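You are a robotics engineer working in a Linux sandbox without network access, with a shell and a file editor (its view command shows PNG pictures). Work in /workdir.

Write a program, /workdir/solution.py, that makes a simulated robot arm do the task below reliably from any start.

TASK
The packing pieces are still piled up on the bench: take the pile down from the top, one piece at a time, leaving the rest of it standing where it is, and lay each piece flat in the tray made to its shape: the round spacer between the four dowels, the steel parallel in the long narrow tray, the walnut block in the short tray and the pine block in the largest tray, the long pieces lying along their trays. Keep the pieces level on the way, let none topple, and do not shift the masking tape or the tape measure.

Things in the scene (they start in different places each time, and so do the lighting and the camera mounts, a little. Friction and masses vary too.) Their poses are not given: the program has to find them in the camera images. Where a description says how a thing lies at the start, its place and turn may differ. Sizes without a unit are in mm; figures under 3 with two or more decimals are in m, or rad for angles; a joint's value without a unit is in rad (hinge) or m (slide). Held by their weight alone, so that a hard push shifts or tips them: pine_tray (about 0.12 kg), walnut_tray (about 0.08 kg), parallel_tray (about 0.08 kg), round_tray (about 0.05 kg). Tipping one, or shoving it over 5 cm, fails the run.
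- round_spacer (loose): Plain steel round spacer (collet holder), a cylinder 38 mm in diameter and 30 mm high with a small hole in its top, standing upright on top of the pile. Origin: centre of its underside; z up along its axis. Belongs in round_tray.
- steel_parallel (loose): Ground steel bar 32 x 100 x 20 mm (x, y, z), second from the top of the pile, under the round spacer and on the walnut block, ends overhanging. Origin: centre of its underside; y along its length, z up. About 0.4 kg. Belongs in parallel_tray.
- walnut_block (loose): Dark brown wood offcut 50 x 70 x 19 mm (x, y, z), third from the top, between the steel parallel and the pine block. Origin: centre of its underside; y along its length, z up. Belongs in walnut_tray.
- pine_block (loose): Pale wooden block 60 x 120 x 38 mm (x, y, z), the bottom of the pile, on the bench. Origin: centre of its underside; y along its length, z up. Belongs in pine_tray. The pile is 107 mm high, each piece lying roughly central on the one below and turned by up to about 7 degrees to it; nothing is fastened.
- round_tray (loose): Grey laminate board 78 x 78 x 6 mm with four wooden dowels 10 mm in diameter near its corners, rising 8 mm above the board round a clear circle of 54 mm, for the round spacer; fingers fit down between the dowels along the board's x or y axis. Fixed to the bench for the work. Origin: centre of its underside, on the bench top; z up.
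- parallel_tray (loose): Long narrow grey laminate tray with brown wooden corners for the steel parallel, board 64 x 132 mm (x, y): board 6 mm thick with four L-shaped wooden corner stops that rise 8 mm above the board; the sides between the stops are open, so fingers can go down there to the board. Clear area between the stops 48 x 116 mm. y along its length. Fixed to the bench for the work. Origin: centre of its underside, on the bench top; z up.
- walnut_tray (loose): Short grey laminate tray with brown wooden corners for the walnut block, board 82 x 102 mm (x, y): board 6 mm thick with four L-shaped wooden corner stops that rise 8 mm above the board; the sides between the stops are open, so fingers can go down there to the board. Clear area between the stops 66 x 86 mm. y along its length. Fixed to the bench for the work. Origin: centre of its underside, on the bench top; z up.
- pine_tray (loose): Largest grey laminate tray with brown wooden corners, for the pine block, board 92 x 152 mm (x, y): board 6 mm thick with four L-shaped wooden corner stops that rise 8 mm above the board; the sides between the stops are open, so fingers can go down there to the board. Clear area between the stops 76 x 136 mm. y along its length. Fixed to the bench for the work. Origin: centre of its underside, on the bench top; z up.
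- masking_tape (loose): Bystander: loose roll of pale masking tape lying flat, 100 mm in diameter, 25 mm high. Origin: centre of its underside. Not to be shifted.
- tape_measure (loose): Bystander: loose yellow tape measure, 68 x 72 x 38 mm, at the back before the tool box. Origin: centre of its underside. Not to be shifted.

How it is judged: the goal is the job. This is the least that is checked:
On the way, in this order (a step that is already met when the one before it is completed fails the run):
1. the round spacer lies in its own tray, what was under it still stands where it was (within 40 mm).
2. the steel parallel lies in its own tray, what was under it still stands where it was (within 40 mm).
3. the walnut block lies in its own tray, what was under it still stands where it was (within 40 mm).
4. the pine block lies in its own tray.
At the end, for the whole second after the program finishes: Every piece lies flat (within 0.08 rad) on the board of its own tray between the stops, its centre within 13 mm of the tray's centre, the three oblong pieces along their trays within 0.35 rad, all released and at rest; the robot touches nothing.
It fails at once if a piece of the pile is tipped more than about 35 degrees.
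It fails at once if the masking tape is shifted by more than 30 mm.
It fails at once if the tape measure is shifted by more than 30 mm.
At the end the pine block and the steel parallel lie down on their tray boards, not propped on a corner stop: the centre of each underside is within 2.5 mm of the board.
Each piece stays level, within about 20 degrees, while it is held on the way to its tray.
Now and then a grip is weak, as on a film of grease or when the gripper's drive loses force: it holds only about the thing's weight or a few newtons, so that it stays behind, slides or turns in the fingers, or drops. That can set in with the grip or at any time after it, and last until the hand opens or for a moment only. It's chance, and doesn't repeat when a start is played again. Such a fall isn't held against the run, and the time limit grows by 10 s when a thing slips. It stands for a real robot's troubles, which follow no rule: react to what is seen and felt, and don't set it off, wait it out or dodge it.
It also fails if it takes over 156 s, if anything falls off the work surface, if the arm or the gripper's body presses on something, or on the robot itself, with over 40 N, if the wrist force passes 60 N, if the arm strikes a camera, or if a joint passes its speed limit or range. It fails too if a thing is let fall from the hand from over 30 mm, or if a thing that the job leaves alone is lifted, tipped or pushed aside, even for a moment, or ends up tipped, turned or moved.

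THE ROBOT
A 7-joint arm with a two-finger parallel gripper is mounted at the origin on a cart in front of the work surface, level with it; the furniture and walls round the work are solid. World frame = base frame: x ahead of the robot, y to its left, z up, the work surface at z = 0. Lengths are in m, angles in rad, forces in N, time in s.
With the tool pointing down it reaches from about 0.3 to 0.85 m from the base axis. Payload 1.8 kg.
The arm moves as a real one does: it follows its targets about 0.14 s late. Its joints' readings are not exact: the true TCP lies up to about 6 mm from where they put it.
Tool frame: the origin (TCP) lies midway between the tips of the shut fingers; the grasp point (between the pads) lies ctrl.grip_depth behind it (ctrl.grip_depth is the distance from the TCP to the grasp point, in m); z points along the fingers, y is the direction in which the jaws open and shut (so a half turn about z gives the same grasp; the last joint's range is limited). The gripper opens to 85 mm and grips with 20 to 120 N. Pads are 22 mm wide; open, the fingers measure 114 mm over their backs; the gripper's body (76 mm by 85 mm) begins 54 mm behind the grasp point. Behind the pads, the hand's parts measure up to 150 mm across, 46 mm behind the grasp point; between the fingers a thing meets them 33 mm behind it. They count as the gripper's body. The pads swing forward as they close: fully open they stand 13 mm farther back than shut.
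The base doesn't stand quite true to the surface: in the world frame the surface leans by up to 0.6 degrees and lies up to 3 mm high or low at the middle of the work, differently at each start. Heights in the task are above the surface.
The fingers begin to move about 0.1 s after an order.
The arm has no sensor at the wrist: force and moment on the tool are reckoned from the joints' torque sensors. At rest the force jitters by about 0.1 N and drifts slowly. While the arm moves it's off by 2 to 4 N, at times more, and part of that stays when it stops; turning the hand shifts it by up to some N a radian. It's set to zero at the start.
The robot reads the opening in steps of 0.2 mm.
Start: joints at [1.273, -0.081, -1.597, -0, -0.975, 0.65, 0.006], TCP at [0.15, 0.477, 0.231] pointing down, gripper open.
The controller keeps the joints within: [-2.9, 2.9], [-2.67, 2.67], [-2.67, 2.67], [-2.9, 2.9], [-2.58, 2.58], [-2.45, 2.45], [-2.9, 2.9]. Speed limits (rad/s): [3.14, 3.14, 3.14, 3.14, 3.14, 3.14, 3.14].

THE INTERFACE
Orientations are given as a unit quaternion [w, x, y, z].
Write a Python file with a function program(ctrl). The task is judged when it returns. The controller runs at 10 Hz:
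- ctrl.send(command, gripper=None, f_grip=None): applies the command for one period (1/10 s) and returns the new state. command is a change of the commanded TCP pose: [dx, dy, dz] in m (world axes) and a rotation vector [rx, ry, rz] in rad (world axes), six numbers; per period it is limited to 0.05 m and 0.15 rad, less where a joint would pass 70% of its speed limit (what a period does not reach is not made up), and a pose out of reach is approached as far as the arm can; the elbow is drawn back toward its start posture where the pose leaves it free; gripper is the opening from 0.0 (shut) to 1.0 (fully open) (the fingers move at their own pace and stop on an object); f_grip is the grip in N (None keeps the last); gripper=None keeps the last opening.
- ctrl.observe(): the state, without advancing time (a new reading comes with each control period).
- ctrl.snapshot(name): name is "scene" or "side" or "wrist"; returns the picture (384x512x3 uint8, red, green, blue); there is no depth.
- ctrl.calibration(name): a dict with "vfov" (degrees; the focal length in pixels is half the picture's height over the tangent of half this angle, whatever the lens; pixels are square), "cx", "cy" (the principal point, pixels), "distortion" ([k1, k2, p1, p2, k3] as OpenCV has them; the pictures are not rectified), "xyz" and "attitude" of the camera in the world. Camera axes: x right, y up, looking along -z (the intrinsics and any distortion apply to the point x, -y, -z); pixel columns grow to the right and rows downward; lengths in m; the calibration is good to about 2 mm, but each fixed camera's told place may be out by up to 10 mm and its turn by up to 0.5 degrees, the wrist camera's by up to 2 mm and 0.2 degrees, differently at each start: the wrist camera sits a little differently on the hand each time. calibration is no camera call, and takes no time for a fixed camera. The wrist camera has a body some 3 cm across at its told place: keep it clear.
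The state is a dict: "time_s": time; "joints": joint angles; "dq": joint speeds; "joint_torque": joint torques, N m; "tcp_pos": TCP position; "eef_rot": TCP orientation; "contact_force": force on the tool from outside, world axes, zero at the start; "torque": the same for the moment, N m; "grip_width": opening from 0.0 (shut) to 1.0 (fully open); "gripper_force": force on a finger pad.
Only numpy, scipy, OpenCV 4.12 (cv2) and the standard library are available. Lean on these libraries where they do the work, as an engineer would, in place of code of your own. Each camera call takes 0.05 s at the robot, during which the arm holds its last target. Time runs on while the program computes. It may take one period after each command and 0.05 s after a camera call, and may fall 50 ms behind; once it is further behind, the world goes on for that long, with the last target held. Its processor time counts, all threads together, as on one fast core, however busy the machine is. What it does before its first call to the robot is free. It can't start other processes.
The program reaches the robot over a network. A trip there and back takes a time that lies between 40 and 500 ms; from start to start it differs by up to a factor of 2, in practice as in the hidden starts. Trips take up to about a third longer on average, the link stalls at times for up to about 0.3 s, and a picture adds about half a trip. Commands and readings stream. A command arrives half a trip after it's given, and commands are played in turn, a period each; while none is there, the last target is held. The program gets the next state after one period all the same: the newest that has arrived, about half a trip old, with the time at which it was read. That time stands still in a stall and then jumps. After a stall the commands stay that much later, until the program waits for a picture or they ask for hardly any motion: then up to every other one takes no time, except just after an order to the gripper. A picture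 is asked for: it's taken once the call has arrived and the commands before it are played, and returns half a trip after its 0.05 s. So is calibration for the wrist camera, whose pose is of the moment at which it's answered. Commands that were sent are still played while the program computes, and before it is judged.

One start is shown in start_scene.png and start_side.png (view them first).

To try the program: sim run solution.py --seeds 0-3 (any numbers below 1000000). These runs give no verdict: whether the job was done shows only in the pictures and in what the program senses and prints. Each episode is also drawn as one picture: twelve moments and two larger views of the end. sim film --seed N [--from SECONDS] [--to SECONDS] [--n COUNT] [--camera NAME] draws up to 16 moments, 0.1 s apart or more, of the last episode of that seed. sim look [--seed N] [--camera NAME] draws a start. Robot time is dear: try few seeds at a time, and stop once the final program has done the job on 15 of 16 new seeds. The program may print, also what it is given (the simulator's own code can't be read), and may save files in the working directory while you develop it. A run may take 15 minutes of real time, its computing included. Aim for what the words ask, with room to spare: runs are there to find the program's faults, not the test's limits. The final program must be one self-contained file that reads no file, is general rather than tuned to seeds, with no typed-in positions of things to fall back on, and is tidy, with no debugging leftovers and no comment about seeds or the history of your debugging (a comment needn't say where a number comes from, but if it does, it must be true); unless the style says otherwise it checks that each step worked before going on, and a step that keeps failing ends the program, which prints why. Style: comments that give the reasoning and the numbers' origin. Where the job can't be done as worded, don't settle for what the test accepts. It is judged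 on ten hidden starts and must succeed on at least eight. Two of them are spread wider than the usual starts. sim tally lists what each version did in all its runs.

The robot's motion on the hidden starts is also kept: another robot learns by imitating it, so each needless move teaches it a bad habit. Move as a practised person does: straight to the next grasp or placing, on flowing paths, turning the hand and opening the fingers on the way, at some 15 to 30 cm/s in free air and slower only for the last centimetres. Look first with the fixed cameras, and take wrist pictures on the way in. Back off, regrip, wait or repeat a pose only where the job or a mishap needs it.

View /workdir/start_scene.png

View /workdir/start_side.png

```bash
cd /workdir; ls -la; sim --help; sim run --help; sim look --help; sim film --help; nproc; python3 -c "import cv2,scipy;print(cv2.__version__,scipy.__version__)"
```

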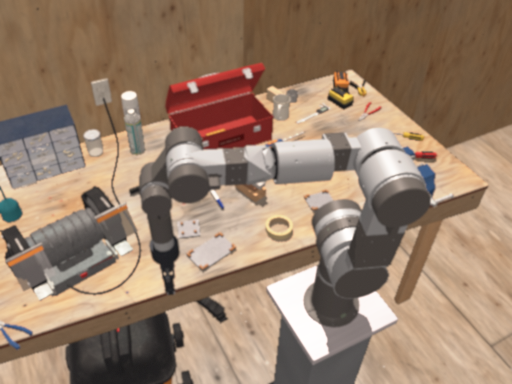

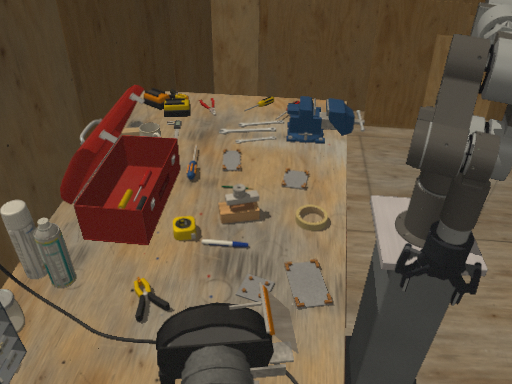

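```text
total 540
drwxr-xr-x  3 agent agent   4096 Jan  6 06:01 .
drwxr-xr-x 23 root  root    4096 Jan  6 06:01 ..
drwxr-xr-x  2 agent agent   4096 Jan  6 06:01 pics
-rw-r--r--  1 agent agent 251971 Jan  1  1970 start_scene.png
-rw-r--r--  1 agent agent 286660 Jan  1  1970 start_side.png
usage: sim [-h] {run,look,film,tally} ...

positional arguments:
  {run,look,film,tally}

options:
  -h, --help            show this help message and exit
usage: sim run [-h] [--seeds SEEDS] [--film] program

positional arguments:
  program

options:
  -h, --help     show this help message and exit
  --seeds SEEDS
  --film
usage: sim look [-h] [--seed SEED] [--camera CAMERA]

options:
  -h, --help       show this help message and exit
  --seed SEED
  --camera CAMERA
usage: sim film [-h] [--seed SEED] [--from START] [--to STOP] [--n N]
                [--camera CAMERA]

options:
  -h, --help       show this help message and exit
  --seed SEED
  --from START
  --to STOP
  --n N
  --camera CAMERA
4
4.12.0 1.16.1
```

```bash
cd /workdir; ls pics; for s in 0 1 2 3; do sim look --seed $s --camera side; done; sim look --seed 0 --camera wrist; sim look --seed 0; ls pics; sim tally; python3 -c "import matplotlib, PIL"
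```

```text
picture: /workdir/pics/look_1.png
picture: /workdir/pics/look_2.png
picture: /workdir/pics/look_3.png
picture: /workdir/pics/look_4.png
picture: /workdir/pics/look_5.png
picture: /workdir/pics/look_6.png
look_1.png
look_2.png
look_3.png
look_4.png
look_5.png
look_6.png
no runs yet
Traceback (most recent call last):
  File "<string>", line 1, in <module>
    import matplotlib, PIL
ModuleNotFoundError: No module named 'matplotlib'
```

```bash
cd /workdir; for s in 4 5 6 7 8 9 10 11; do sim look --seed $s --camera side; done; python3 -c "
import cv2,numpy as np
for i in (1,5,6): print(cv2.imread(f'pics/look_{i}.png').shape)
ims=[cv2.imread(f'pics/look_{i}.png') for i in [1,2,3,4,7,8,9,10,11,12,13,14]]
cv2.imwrite('m.png',np.vstack([np.hstack(ims[i:i+3]) for i in range(0,12,3)]))
"
```

View /workdir/m.png

View /workdir/pics/look_5.png

```text
picture: /workdir/pics/look_7.png
picture: /workdir/pics/look_8.png
picture: /workdir/pics/look_9.png
picture: /workdir/pics/look_10.png
picture: /workdir/pics/look_11.png
picture: /workdir/pics/look_12.png
picture: /workdir/pics/look_13.png
picture: /workdir/pics/look_14.png
(384, 512, 3)
(384, 512, 3)
(384, 512, 3)
```

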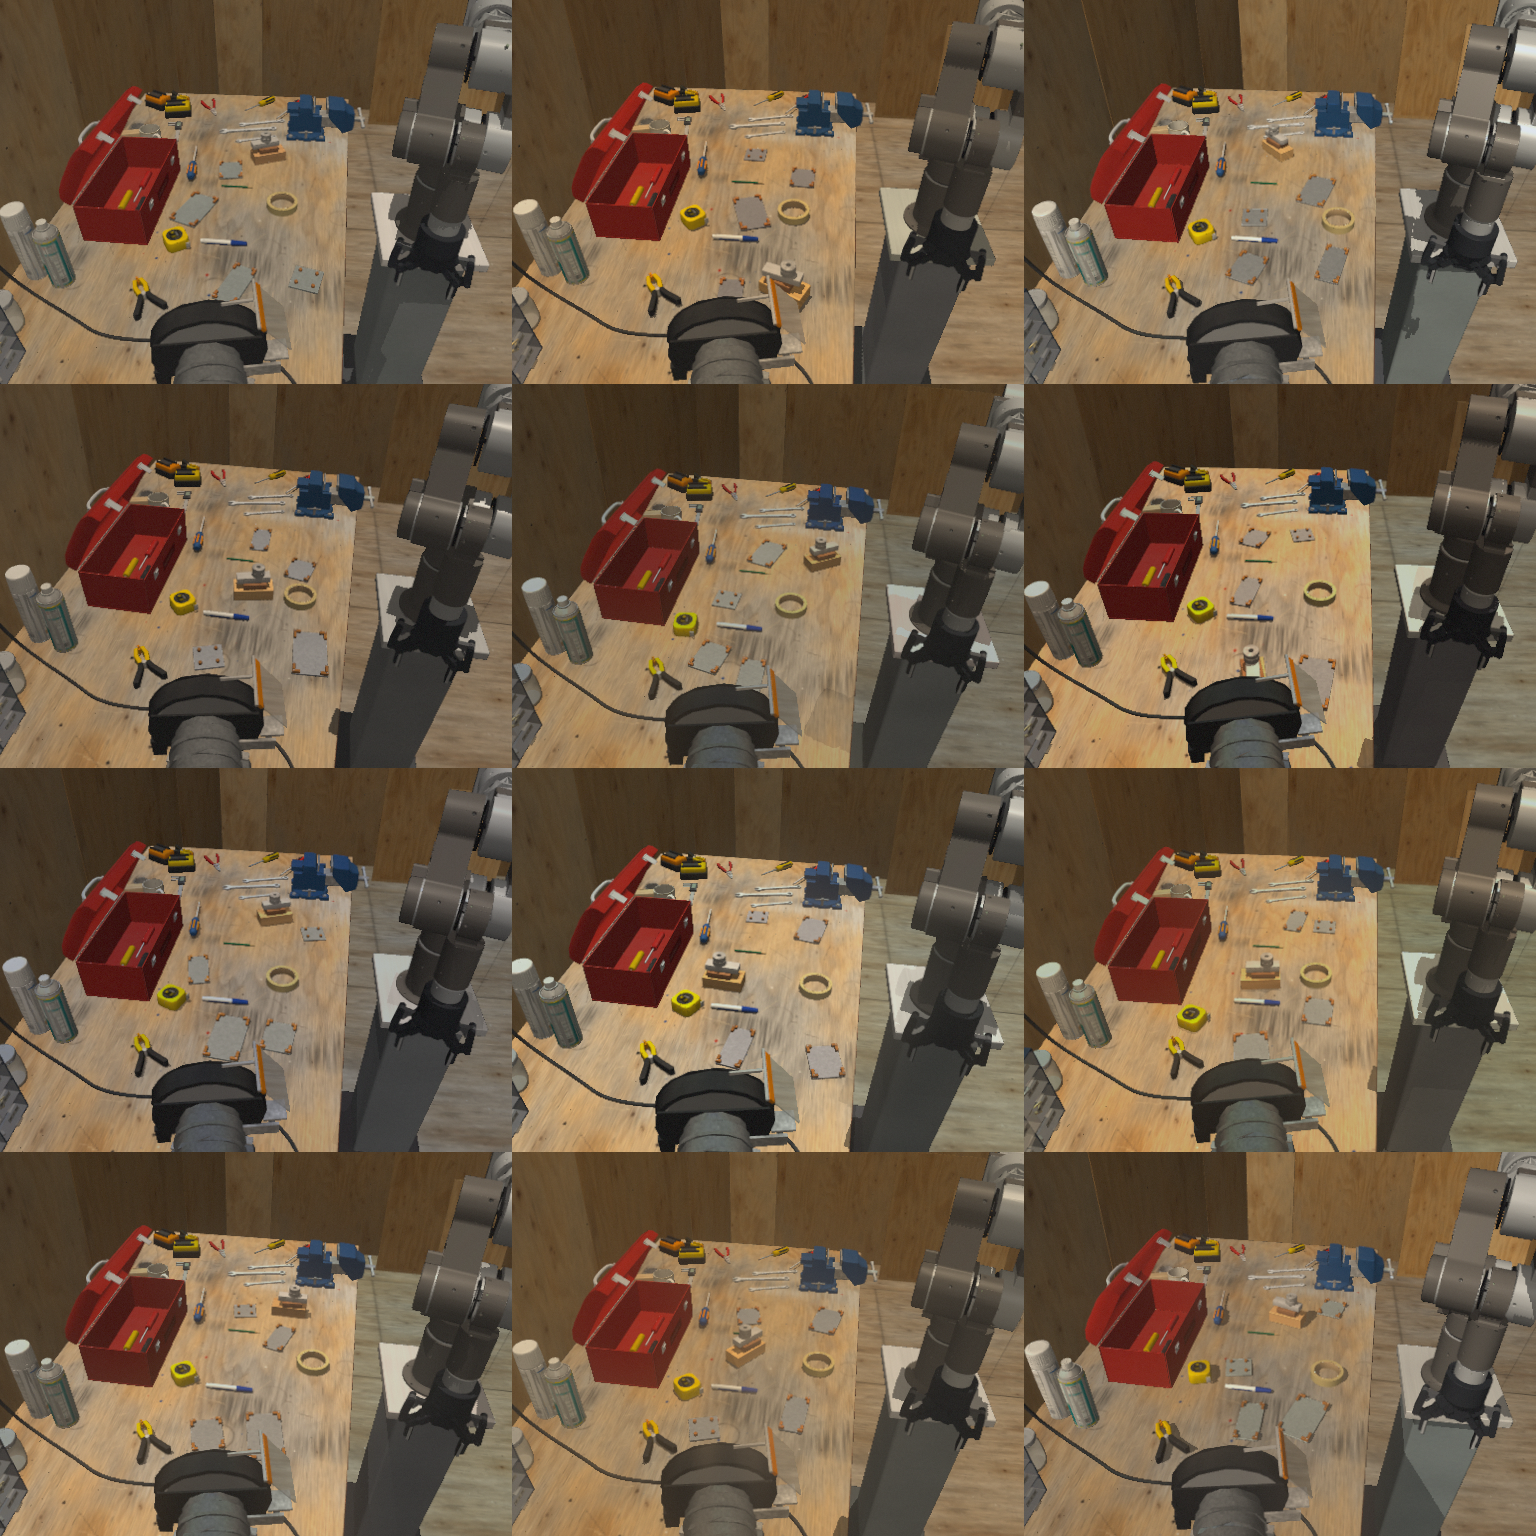

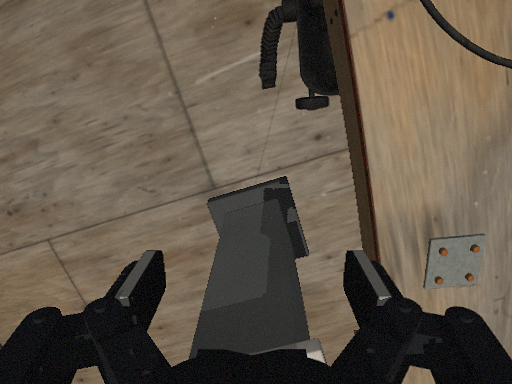

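```bash
cd /workdir; mkdir -p data; cat > probe.py <<'E'
import numpy as np, pickle, time
def program(ctrl):
    s=ctrl.observe(); print(s, ctrl.grip_depth, [a for a in dir(ctrl) if not a.startswith('_')])
    out={}
    for n in ('scene','side','wrist'):
        c=ctrl.calibration(n); print(n,c, ctrl.observe()['time_s'])
        out[n]=(ctrl.snapshot(n),c); print(ctrl.observe()['time_s'])
    pickle.dump(out,open('data/p%d.pkl'%time.time(),'wb'))
E
sim run probe.py --seeds 0
```

```text
seed 0: ran (2.73 s)
  peaks (forces smoothed over 0.04 s; joint_speed as a share of its limit): {'wrist_N': 0.9, 'joint_speed': 0.01}
  printed:
    {'time_s': 0.0, 'joints': array([ 1.27317114e+00, -7.57697861e-02, -1.60899035e+00,  1.28165268e-03,
           -9.77244347e-01,  6.50425173e-01,  6.20283332e-03]), 'dq': array([-0.00298151,  0.01893045, -0.03431382,  0.00458992, -0.00999112,
            0.01053265,  0.0002722 ]), 'joint_torque': array([-1.41495520e-02, -3.39189587e+01,  3.69801458e+01, -1.71148809e+00,
            2.19908312e+00,  1.44706584e-02,  3.66648445e-03]), 'tcp_pos': array([0.14720492, 0.47124971, 0.22220349]), 'eef_rot': array([ 0.00524611,  0.80591435,  0.59195317, -0.00812299]), 'contact_force': array([0., 0., 0.]), 'torque': array([-0.00213898, -0.00138357, -0.00321736]), 'gripper_force': 0.0, 'grip_width': 0.9997189695550351} 0.0187 ['PlanningError', 'calibration', 'grip_depth', 'observe', 'send', 'snapshot']
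    scene {'vfov': 41.04575388483424, 'cx': 252.8625523509064, 'cy': 185.24649837782124, 'distortion': array([-0.07076584,  0.        ,  0.        ,  0.        ,  0.        ]), 'xyz': array([-0.70821827,  0.64718259,  1.4248657 ]), 'attitude': array([-0.46039746, -0.20536895,  0.326881  ,  0.79937887])} 0.0
    0.2667
    side {'vfov': 47.06002210871398, 'cx': 252.89842755541773, 'cy': 194.09592089523048, 'distortion': array([-0.08870739,  0.        ,  0.        ,  0.        ,  0.        ]), 'xyz': array([0.39988727, 1.05702329, 0.87808332]), 'attitude': array([-0.04876915, -0.02880108,  0.44314956,  0.89465666])} 0.2667
    0.6917
    wrist {'vfov': 62.77084058654664, 'cx': 258.9017249052582, 'cy': 188.47906027103903, 'distortion': array([-0.08907756,  0.        ,  0.        ,  0.        ,  0.        ]), 'xyz': array([0.17515849, 0.55006592, 0.36290307]), 'attitude': array([ 0.97468236, -0.16479292,  0.02579467, -0.1489034 ])} 0.9167
    1.3167
1 run
```

```bash
cd /workdir; cat > lib.py <<'E'
import numpy as np, cv2, pickle, glob
from scipy.spatial.transform import Rotation as Rot
def quat(q): return Rot.from_quat([q[1],q[2],q[3],q[0]])
class Cam:
    def __init__(s,c):
        s.f=192/np.tan(np.radians(c['vfov'])/2); s.c=np.array([c['cx'],c['cy']]); s.k=c['distortion'][0]
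        s.p=np.array(c['xyz']); s.R=quat(c['attitude']).as_matrix()@np.diag([1,-1,-1])
    def proj(s,P):
        Q=(P-s.p)@s.R; n=Q[...,:2]/Q[...,2:]; r=(n**2).sum(-1,keepdims=True)
        return s.c+s.f*n*(1+s.k*np.minimum(r,2))
def ortho(im,cam,z=0,res=0.001,xr=(0.2,0.85),yr=(-0.5,0.5)):
    X,Y=np.meshgrid(np.arange(xr[1],xr[0],-res),np.arange(yr[1],yr[0],-res),indexing='ij')
    uv=cam.proj(np.stack([X,Y,X*0+z],-1)).astype('f4')
    return cv2.remap(im,uv[...,0],uv[...,1],cv2.INTER_CUBIC)
E
python3 -c "
from lib import *
d=pickle.load(open(glob.glob('data/p*')[0],'rb'))
cv2.imwrite('m.png',np.vstack([ortho(d[n][0],Cam(d[n][1])) for n in ('scene','side')])[...,::-1])
"
cat > probe.py <<'E'
import numpy as np, pickle, time
from scipy.spatial.transform import Rotation as Rot
def quat(q): return Rot.from_quat([q[1],q[2],q[3],q[0]])
def program(ctrl):
    s=ctrl.observe()
    out={'w':[],'log':[]}
    for n in ('scene','side','wrist'):
        c=ctrl.calibration(n); out[n]=(ctrl.snapshot(n),c,ctrl.observe())
    p=s['tcp_pos'].copy(); R=quat(s['eef_rot'])
    def go(q,yaw,n=15):
        nonlocal p,R
        R1=Rot.from_euler('z',yaw)*Rot.from_euler('x',np.pi); rv=(R1*R.inv()).as_rotvec(); d=np.array(q)-p
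        t=np.linspace(0,1,n+1); u=np.diff(t*t*(3-2*t))
        for k in list(u)+[0,0]:
            st=ctrl.send(np.r_[d*k,rv*k]); out['log'].append(st)
        p=np.array(q);R=R1
        im=ctrl.snapshot('wrist'); st=ctrl.observe(); c=ctrl.calibration('wrist'); s2=ctrl.observe()
        out['w'].append((im,c,s2))
        Rt=quat(s2['eef_rot'])
        print(np.round(s2['time_s'],2),np.round((s2['tcp_pos']-p)*1e3,1),np.round((st['tcp_pos']-p)*1e3,1),np.round((Rt*R.inv()).as_rotvec(),4),'cam',np.round(Rt.inv().apply(c['xyz']-s2['tcp_pos'])*1e3,1),np.round((Rt.inv()*quat(c['attitude'])).as_rotvec(),4),np.round(s2['joints'],2),np.round(s2['contact_force'],1))
    go([.42,.27,.25],0.8);go([.45,0,.25],0);go([.45,-.27,.25],-.6);go([.55,-.25,.18],0.8,20);go([.38,-.1,.18],1.3,15);go([.55,.1,.18],-1,30)
    for n in ('scene','side'): out[n+'2']=(ctrl.snapshot(n),ctrl.calibration(n),ctrl.observe())
    pickle.dump(out,open('data/s%d.pkl'%(time.time()*10),'wb'))
E
sim run probe.py --seeds 0-1; ls data pics
```

View /workdir/m.png

```text
seed 0: ran (19.88 s)
  peaks (forces smoothed over 0.04 s; joint_speed as a share of its limit): {'wrist_N': 1.28, 'joint_speed': 0.44}
  printed:
    3.68 [2.1 5.9 9. ] [1.6 5.7 8.9] [ 0.0126 -0.0141  0.0006] cam [  80.8    3.  -142.3] [2.0512 2.0506 0.3265] [ 0.58 -0.1  -1.56  0.   -0.99  0.68 -0.22] [-0.3 -0.5 -0.6]
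    6.04 [1.5 6.2 8. ] [1.5 6.5 8.4] [-0.0009 -0.017   0.0007] cam [  80.8    3.  -142.3] [2.0512 2.0506 0.3265] [ 0.02 -0.24 -1.68 -0.   -1.05  0.64  0.02] [ 3.4 -3.4 -0.8]
    8.45 [2.3 5.9 9.2] [2.3 6.2 9.2] [-0.0121 -0.0152  0.0003] cam [  80.8    3.  -142.3] [2.0513 2.0505 0.3265] [-0.52 -0.04 -1.51 -0.   -0.96  0.69  0.08] [ 2.8 -6.  -0.1]
    11.37 [2.3 5.7 8.6] [2.  5.2 8.5] [ 0.013  -0.0136 -0.    ] cam [  80.8    3.  -142.3] [2.0512 2.0506 0.3265] [-0.42  0.22 -1.39  0.02 -0.84  0.69 -1.22] [-0.5 -1.2 -1.9]
    13.72 [2.5 5.7 9.4] [2.9 5.6 9.7] [ 0.0182 -0.0071 -0.0004] cam [  80.8    3.  -142.3] [2.0512 2.0506 0.3265] [-0.26 -0.38 -1.92  0.02 -1.08  0.52 -1.55] [-2.  -0.8 -0.5]
    17.63 [2.1 5.8 8.6] [1.6 5.9 8.2] [-0.0168 -0.0084 -0.    ] cam [  80.8    3.  -142.3] [2.0512 2.0506 0.3265] [ 0.21  0.11 -1.5  -0.02 -0.88  0.65  1.21] [  0.1 -10.3  -3. ]
seed 1: ran (18.79 s, 0.07 s of it while the program computed)
  peaks (forces smoothed over 0.04 s; joint_speed as a share of its limit): {'wrist_N': 1.28, 'joint_speed': 0.43}
  printed:
    3.39 [0.4 1.9 3.1] [0.1 1.7 3.1] [ 0.0054 -0.006   0.0009] cam [  80.8    2.9 -142.3] [2.0513 2.0506 0.3266] [ 0.58 -0.09 -1.57  0.   -0.99  0.67 -0.22] [-2.6  0.9  0.3]
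    5.63 [0.2 1.4 2.7] [-0.7  1.5  1.8] [-0.0016 -0.0063  0.0005] cam [  80.9    3.  -142.3] [2.0513 2.0506 0.3265] [ 0.01 -0.23 -1.68 -0.   -1.05  0.64  0.01] [-4.2  1.7  0.9]
    7.88 [1.2 1.8 3.2] [1.2 1.8 3.2] [-0.0057 -0.0063  0.0008] cam [  80.8    3.  -142.3] [2.0512 2.0506 0.3265] [-0.53 -0.03 -1.5  -0.   -0.96  0.7   0.07] [-5.3  3.2  0. ]
    10.65 [0.5 1.3 2.6] [0.2 0.7 2.5] [ 0.0054 -0.0045 -0.0002] cam [  80.8    3.  -142.3] [2.0512 2.0506 0.3265] [-0.42  0.23 -1.39  0.01 -0.83  0.69 -1.22] [-0.3  0.1  0.2]
    12.91 [1.3 1.2 3.4] [1.8 1.  3.7] [ 0.0073 -0.0045 -0.0004] cam [  80.8    3.  -142.4] [2.0512 2.0505 0.3264] [-0.25 -0.37 -1.93  0.01 -1.08  0.51 -1.55] [0.4 1.8 1.6]
    16.67 [0.6 1.4 2.5] [-0.1  1.5  1.9] [-0.0073 -0.0021 -0.0001] cam [  80.8    3.  -142.3] [2.0512 2.0506 0.3265] [ 0.19  0.11 -1.51 -0.01 -0.88  0.64  1.19] [-6.4  3.8  0. ]
seed 0 drawn, picture: /workdir/pics/film_3_0.png
seed 1 drawn, picture: /workdir/pics/film_3_1.png
2 run
data:
p1799215499.pkl
s17992155956.pkl
s17992155958.pkl

pics:
film_3_0.png
film_3_1.png
look_1.png
look_10.png
look_11.png
look_12.png
look_13.png
look_14.png
look_2.png
look_3.png
look_4.png
look_5.png
look_6.png
look_7.png
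look_8.png
look_9.png
```

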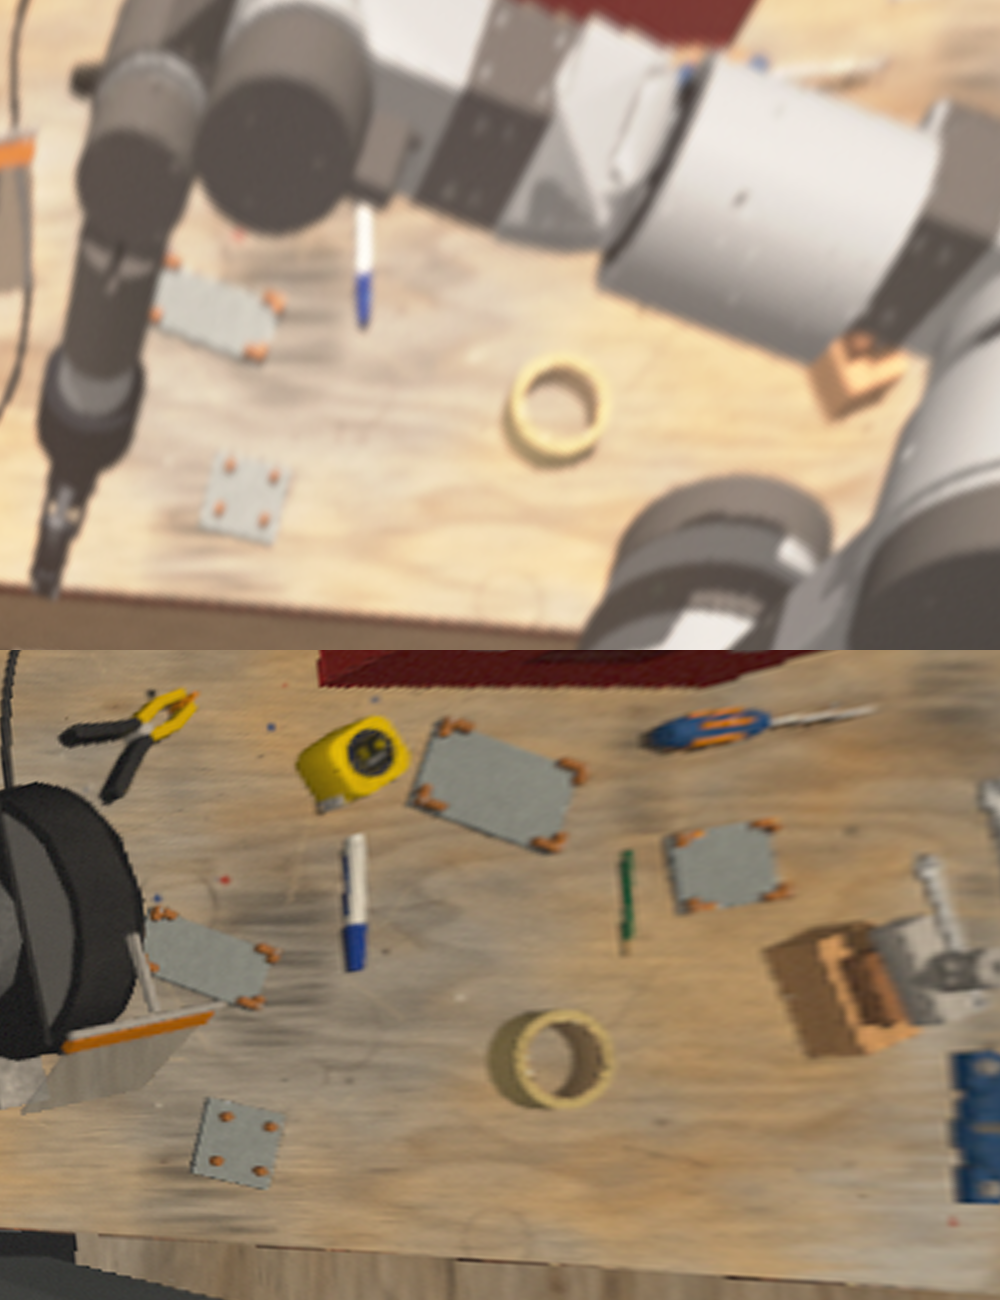

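```bash
cd /workdir; python3 -c "
from lib import *
ims=[];o=[]
for f in sorted(glob.glob('data/s*')):
    d=pickle.load(open(f,'rb')); ims+=[w[0] for w in d['w']]
    print(d['wrist'][2]['tcp_pos'],d['wrist'][2]['time_s'],d['wrist'][1], d['scene'][2]['tcp_pos'], d['side'][2]['tcp_pos'])
    for s in d['log'][:20]: print(round(s['time_s'],3),s['tcp_pos'].round(4),s['contact_force'].round(1))
cv2.imwrite('m.png',np.vstack([np.hstack(ims[i:i+3]) for i in range(0,12,3)])[...,::-1])
"
```

View /workdir/m.png

View /workdir/pics/film_3_1.png

```text
[0.14852262 0.47584004 0.22829989] 1.1417 {'vfov': 62.77084058654664, 'cx': 258.9017249052582, 'cy': 188.47906027103903, 'distortion': array([-0.08907756,  0.        ,  0.        ,  0.        ,  0.        ]), 'xyz': array([0.17603709, 0.55312086, 0.36997834]), 'attitude': array([ 0.97561387, -0.15922552,  0.02499546, -0.14899675])} [0.14850461 0.47582366 0.22827809] [0.14853037 0.47583705 0.22829895]
1.233 [0.1485 0.4758 0.2283] [-0.3  0.3 -0. ]
1.35 [0.1485 0.4758 0.2283] [-0.2  0.3  0.1]
1.433 [0.1485 0.4758 0.2283] [-0.2  0.4  0. ]
1.542 [0.1514 0.4748 0.2295] [ 0.1  1.1 -0.5]
1.65 [0.1623 0.4708 0.2345] [-1.2  2.   0.6]
1.708 [0.17   0.4641 0.2351] [-0.3  0.6  0. ]
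1.842 [0.192  0.4466 0.2363] [-1.3  1.7 -0.8]
1.933 [0.2118 0.432  0.2382] [ 0.2  1.9 -0.5]
2.042 [0.2381 0.4123 0.2405] [-2.3  1.6 -0.3]
2.15 [0.2665 0.3911 0.2429] [-1.1  1.9 -1. ]
2.242 [0.2915 0.3727 0.2444] [-0.2  1.8  0.7]
2.325 [0.3126 0.3545 0.2437] [-1.3  0.7 -1.4]
2.45 [0.3434 0.329  0.2475] [-0.2  0.7 -0.5]
2.542 [0.3638 0.312  0.2488] [-0.9  0.8 -0. ]
2.642 [0.3842 0.2965 0.2503] [-0.8  0.3  0.4]
2.733 [0.3992 0.2849 0.2514] [-2.2  0.7 -1.2]
2.842 [0.4116 0.2753 0.2522] [-1.3  0.1  0.3]
3.483 [0.4207 0.2714 0.2531] [-2.   1.1  0.5]
3.583 [0.4209 0.2714 0.2531] [-1.8  1.5  0. ]
3.692 [0.421  0.2711 0.2531] [-2.   1.5 -0.6]
[0.14714275 0.4711703  0.22207296] 1.3167 {'vfov': 62.77084058654664, 'cx': 258.9017249052582, 'cy': 188.47906027103903, 'distortion': array([-0.08907756,  0.        ,  0.        ,  0.        ,  0.        ]), 'xyz': array([0.17515849, 0.55006592, 0.36290307]), 'attitude': array([ 0.97468236, -0.16479292,  0.02579467, -0.1489034 ])} [0.14702877 0.4707742  0.2215633 ] [0.14715712 0.4711917  0.22209492]
1.392 [0.1471 0.4711 0.2219] [-0.  -0.2 -0.8]
1.508 [0.1471 0.4712 0.2221] [ 0.4 -0.1 -0.6]
1.617 [0.1471 0.4711 0.222 ] [ 0.2 -0.3 -0.6]
1.692 [0.1471 0.4711 0.222 ] [ 0.2  0.1 -0.8]
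1.817 [0.1519 0.4697 0.2243] [-0.5  0.1 -2.3]
1.9 [0.1611 0.4675 0.2302] [-1.2  0.7 -1. ]
1.983 [0.1735 0.4601 0.234 ] [-0.4  1.8 -1.2]
2.092 [0.1932 0.4453 0.236 ] [-1.9  1.6 -2. ]
2.2 [0.2172 0.4279 0.2386] [-2.4  2.2 -0.9]
2.308 [0.2442 0.4083 0.2415] [ 0.7  0.8 -0.1]
2.375 [0.2618 0.3955 0.2434] [-2.1  0.6 -1.1]
2.483 [0.2913 0.3741 0.2456] [ 0.2 -0.5 -2. ]
2.608 [0.3228 0.3472 0.2465] [ 0.5 -0.9 -1.4]
2.708 [0.3476 0.3281 0.2508] [ 1.  -0.1 -1.7]
2.792 [0.3661 0.3132 0.2522] [ 0.8 -0.1 -0.2]
2.917 [0.3908 0.2949 0.2546] [ 1.8  0.6 -0.9]
3.0 [0.4034 0.2852 0.2557] [ 1.7 -0.8 -1.6]
3.775 [0.4222 0.2758 0.259 ] [-0.2 -0.6 -0.8]
3.875 [0.4223 0.2757 0.259 ] [-0.2 -0.9 -0.8]
3.967 [0.4224 0.2757 0.2591] [-0.3 -0.7 -0.7]
```

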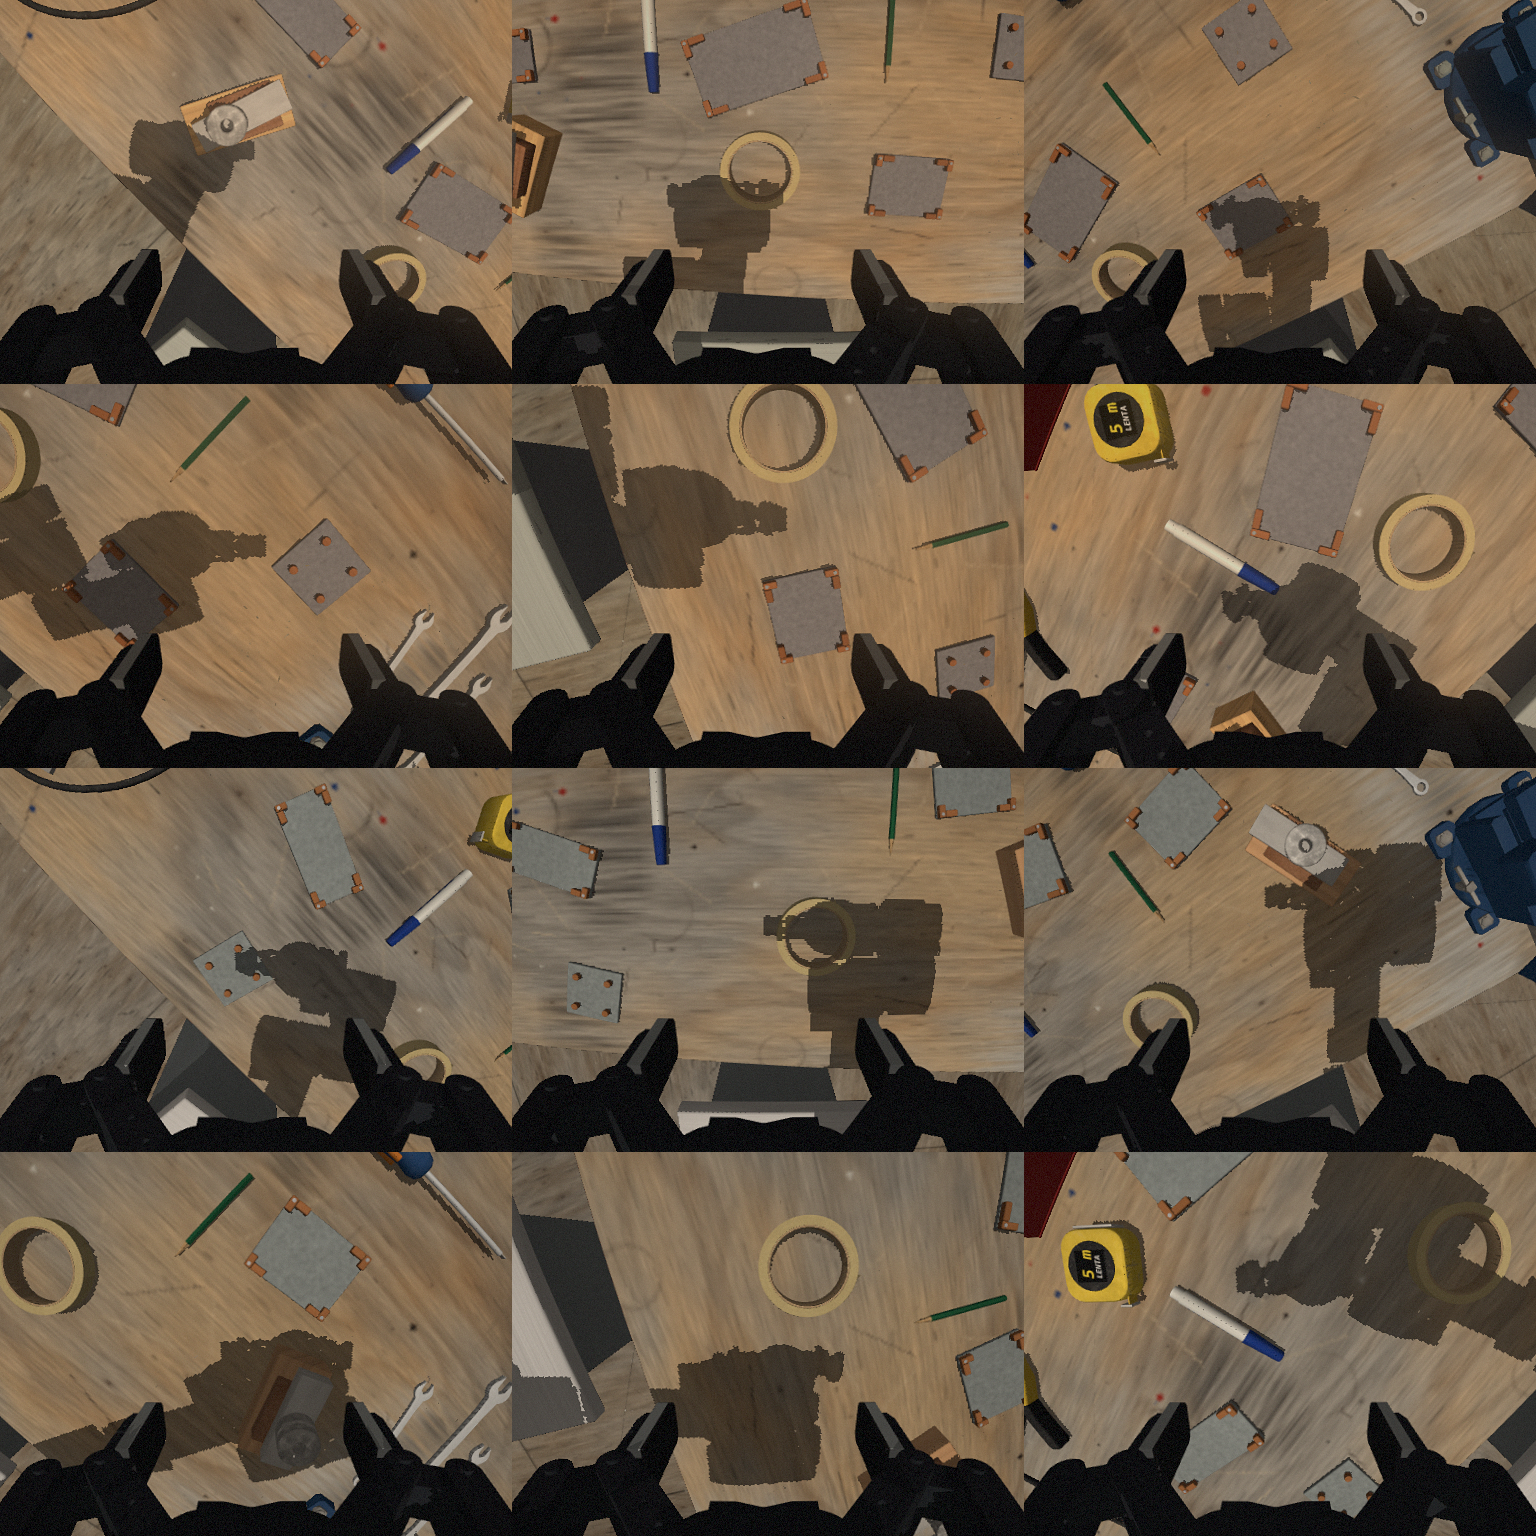

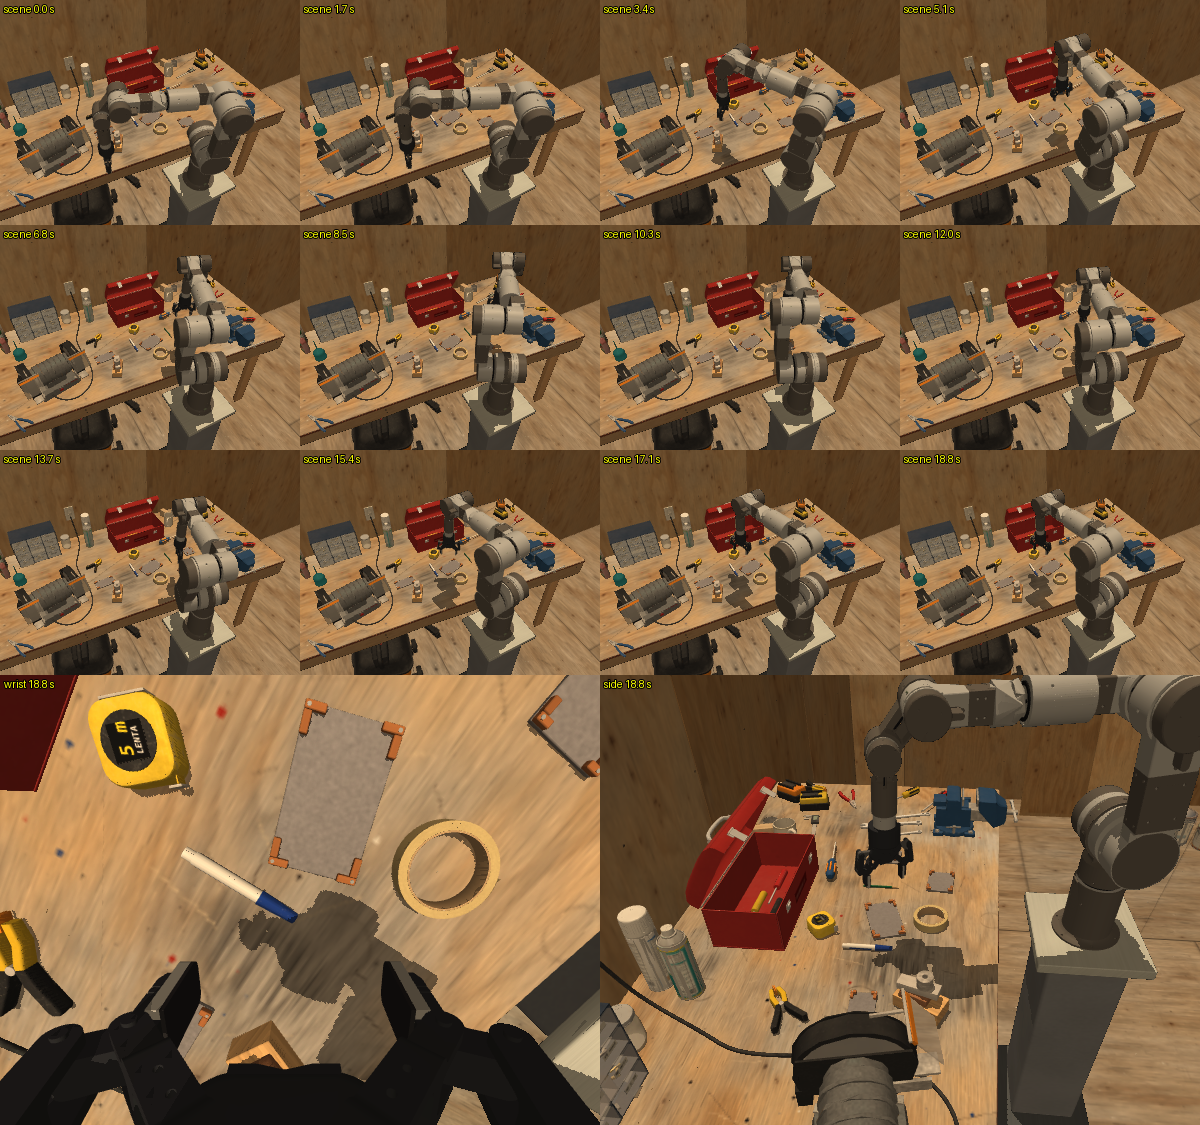

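```bash
cd /workdir; cat > grab.py <<'E'
import pickle, zlib
def program(ctrl):
    out={n:(ctrl.snapshot(n),ctrl.calibration(n)) for n in ('side','scene')}
    name='data/f%08x.pkl'%zlib.crc32(out['side'][1]['xyz'].tobytes()); print(name)
    pickle.dump(out,open(name,'wb'))
E
sim run grab.py --seeds 0-23 > grab.log; grep -E "^seed [0-9]+:|data/" grab.log | paste - - | sed -E 's/seed ([0-9]+):.*(data.*)/\2 data\/fix\1.pkl/' | xargs -L1 mv; ls data; grep ran grab.log | head -30
python3 -c "
from lib import *
rows=[]
for s in range(6):
    d=pickle.load(open(f'data/fix{s}.pkl','rb')); r=[]
    for n in ('side','scene'):
        o=ortho(d[n][0],Cam(d[n][1]),0.01,0.002); L=np.log(o+8.); w=L[...,0]-L[...,2]; w2=L[...,0]-L[...,1]
        r+=[o,np.dstack([np.clip(w2*400,0,255)]*3).astype('u1')]
    rows.append(np.hstack(r))
cv2.imwrite('m.png',np.vstack(rows)[...,::-1])
"
```

View /workdir/m.png

```text
fix0.pkl
fix1.pkl
fix10.pkl
fix11.pkl
fix12.pkl
fix13.pkl
fix14.pkl
fix15.pkl
fix16.pkl
fix17.pkl
fix18.pkl
fix19.pkl
fix2.pkl
fix20.pkl
fix21.pkl
fix22.pkl
fix23.pkl
fix3.pkl
fix4.pkl
fix5.pkl
fix6.pkl
fix7.pkl
fix8.pkl
fix9.pkl
p1799215499.pkl
s17992155956.pkl
s17992155958.pkl
seed 0: ran (2.1 s)
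seed 1: ran (1.99 s)
seed 2: ran (1.88 s)
seed 3: ran (1.92 s, 0.07 s of it while the program computed)
seed 4: ran (2.17 s)
seed 5: ran (2.33 s)
seed 6: ran (1.92 s, 0.11 s of it while the program computed)
seed 7: ran (1.82 s)
seed 8: ran (2.02 s, 0.05 s of it while the program computed)
seed 9: ran (1.97 s, 0.07 s of it while the program computed)
seed 10: ran (1.82 s)
seed 11: ran (2.08 s, 0.06 s of it while the program computed)
seed 12: ran (2.12 s, 0.05 s of it while the program computed)
seed 13: ran (1.83 s)
seed 14: ran (2.02 s)
seed 15: ran (2.13 s, 0.08 s of it while the program computed)
seed 16: ran (2.21 s, 0.14 s of it while the program computed)
seed 17: ran (1.8 s)
seed 18: ran (2.1 s)
seed 19: ran (1.92 s)
seed 20: ran (2.07 s)
seed 21: ran (1.95 s)
seed 22: ran (1.88 s)
seed 23: ran (1.81 s)
```

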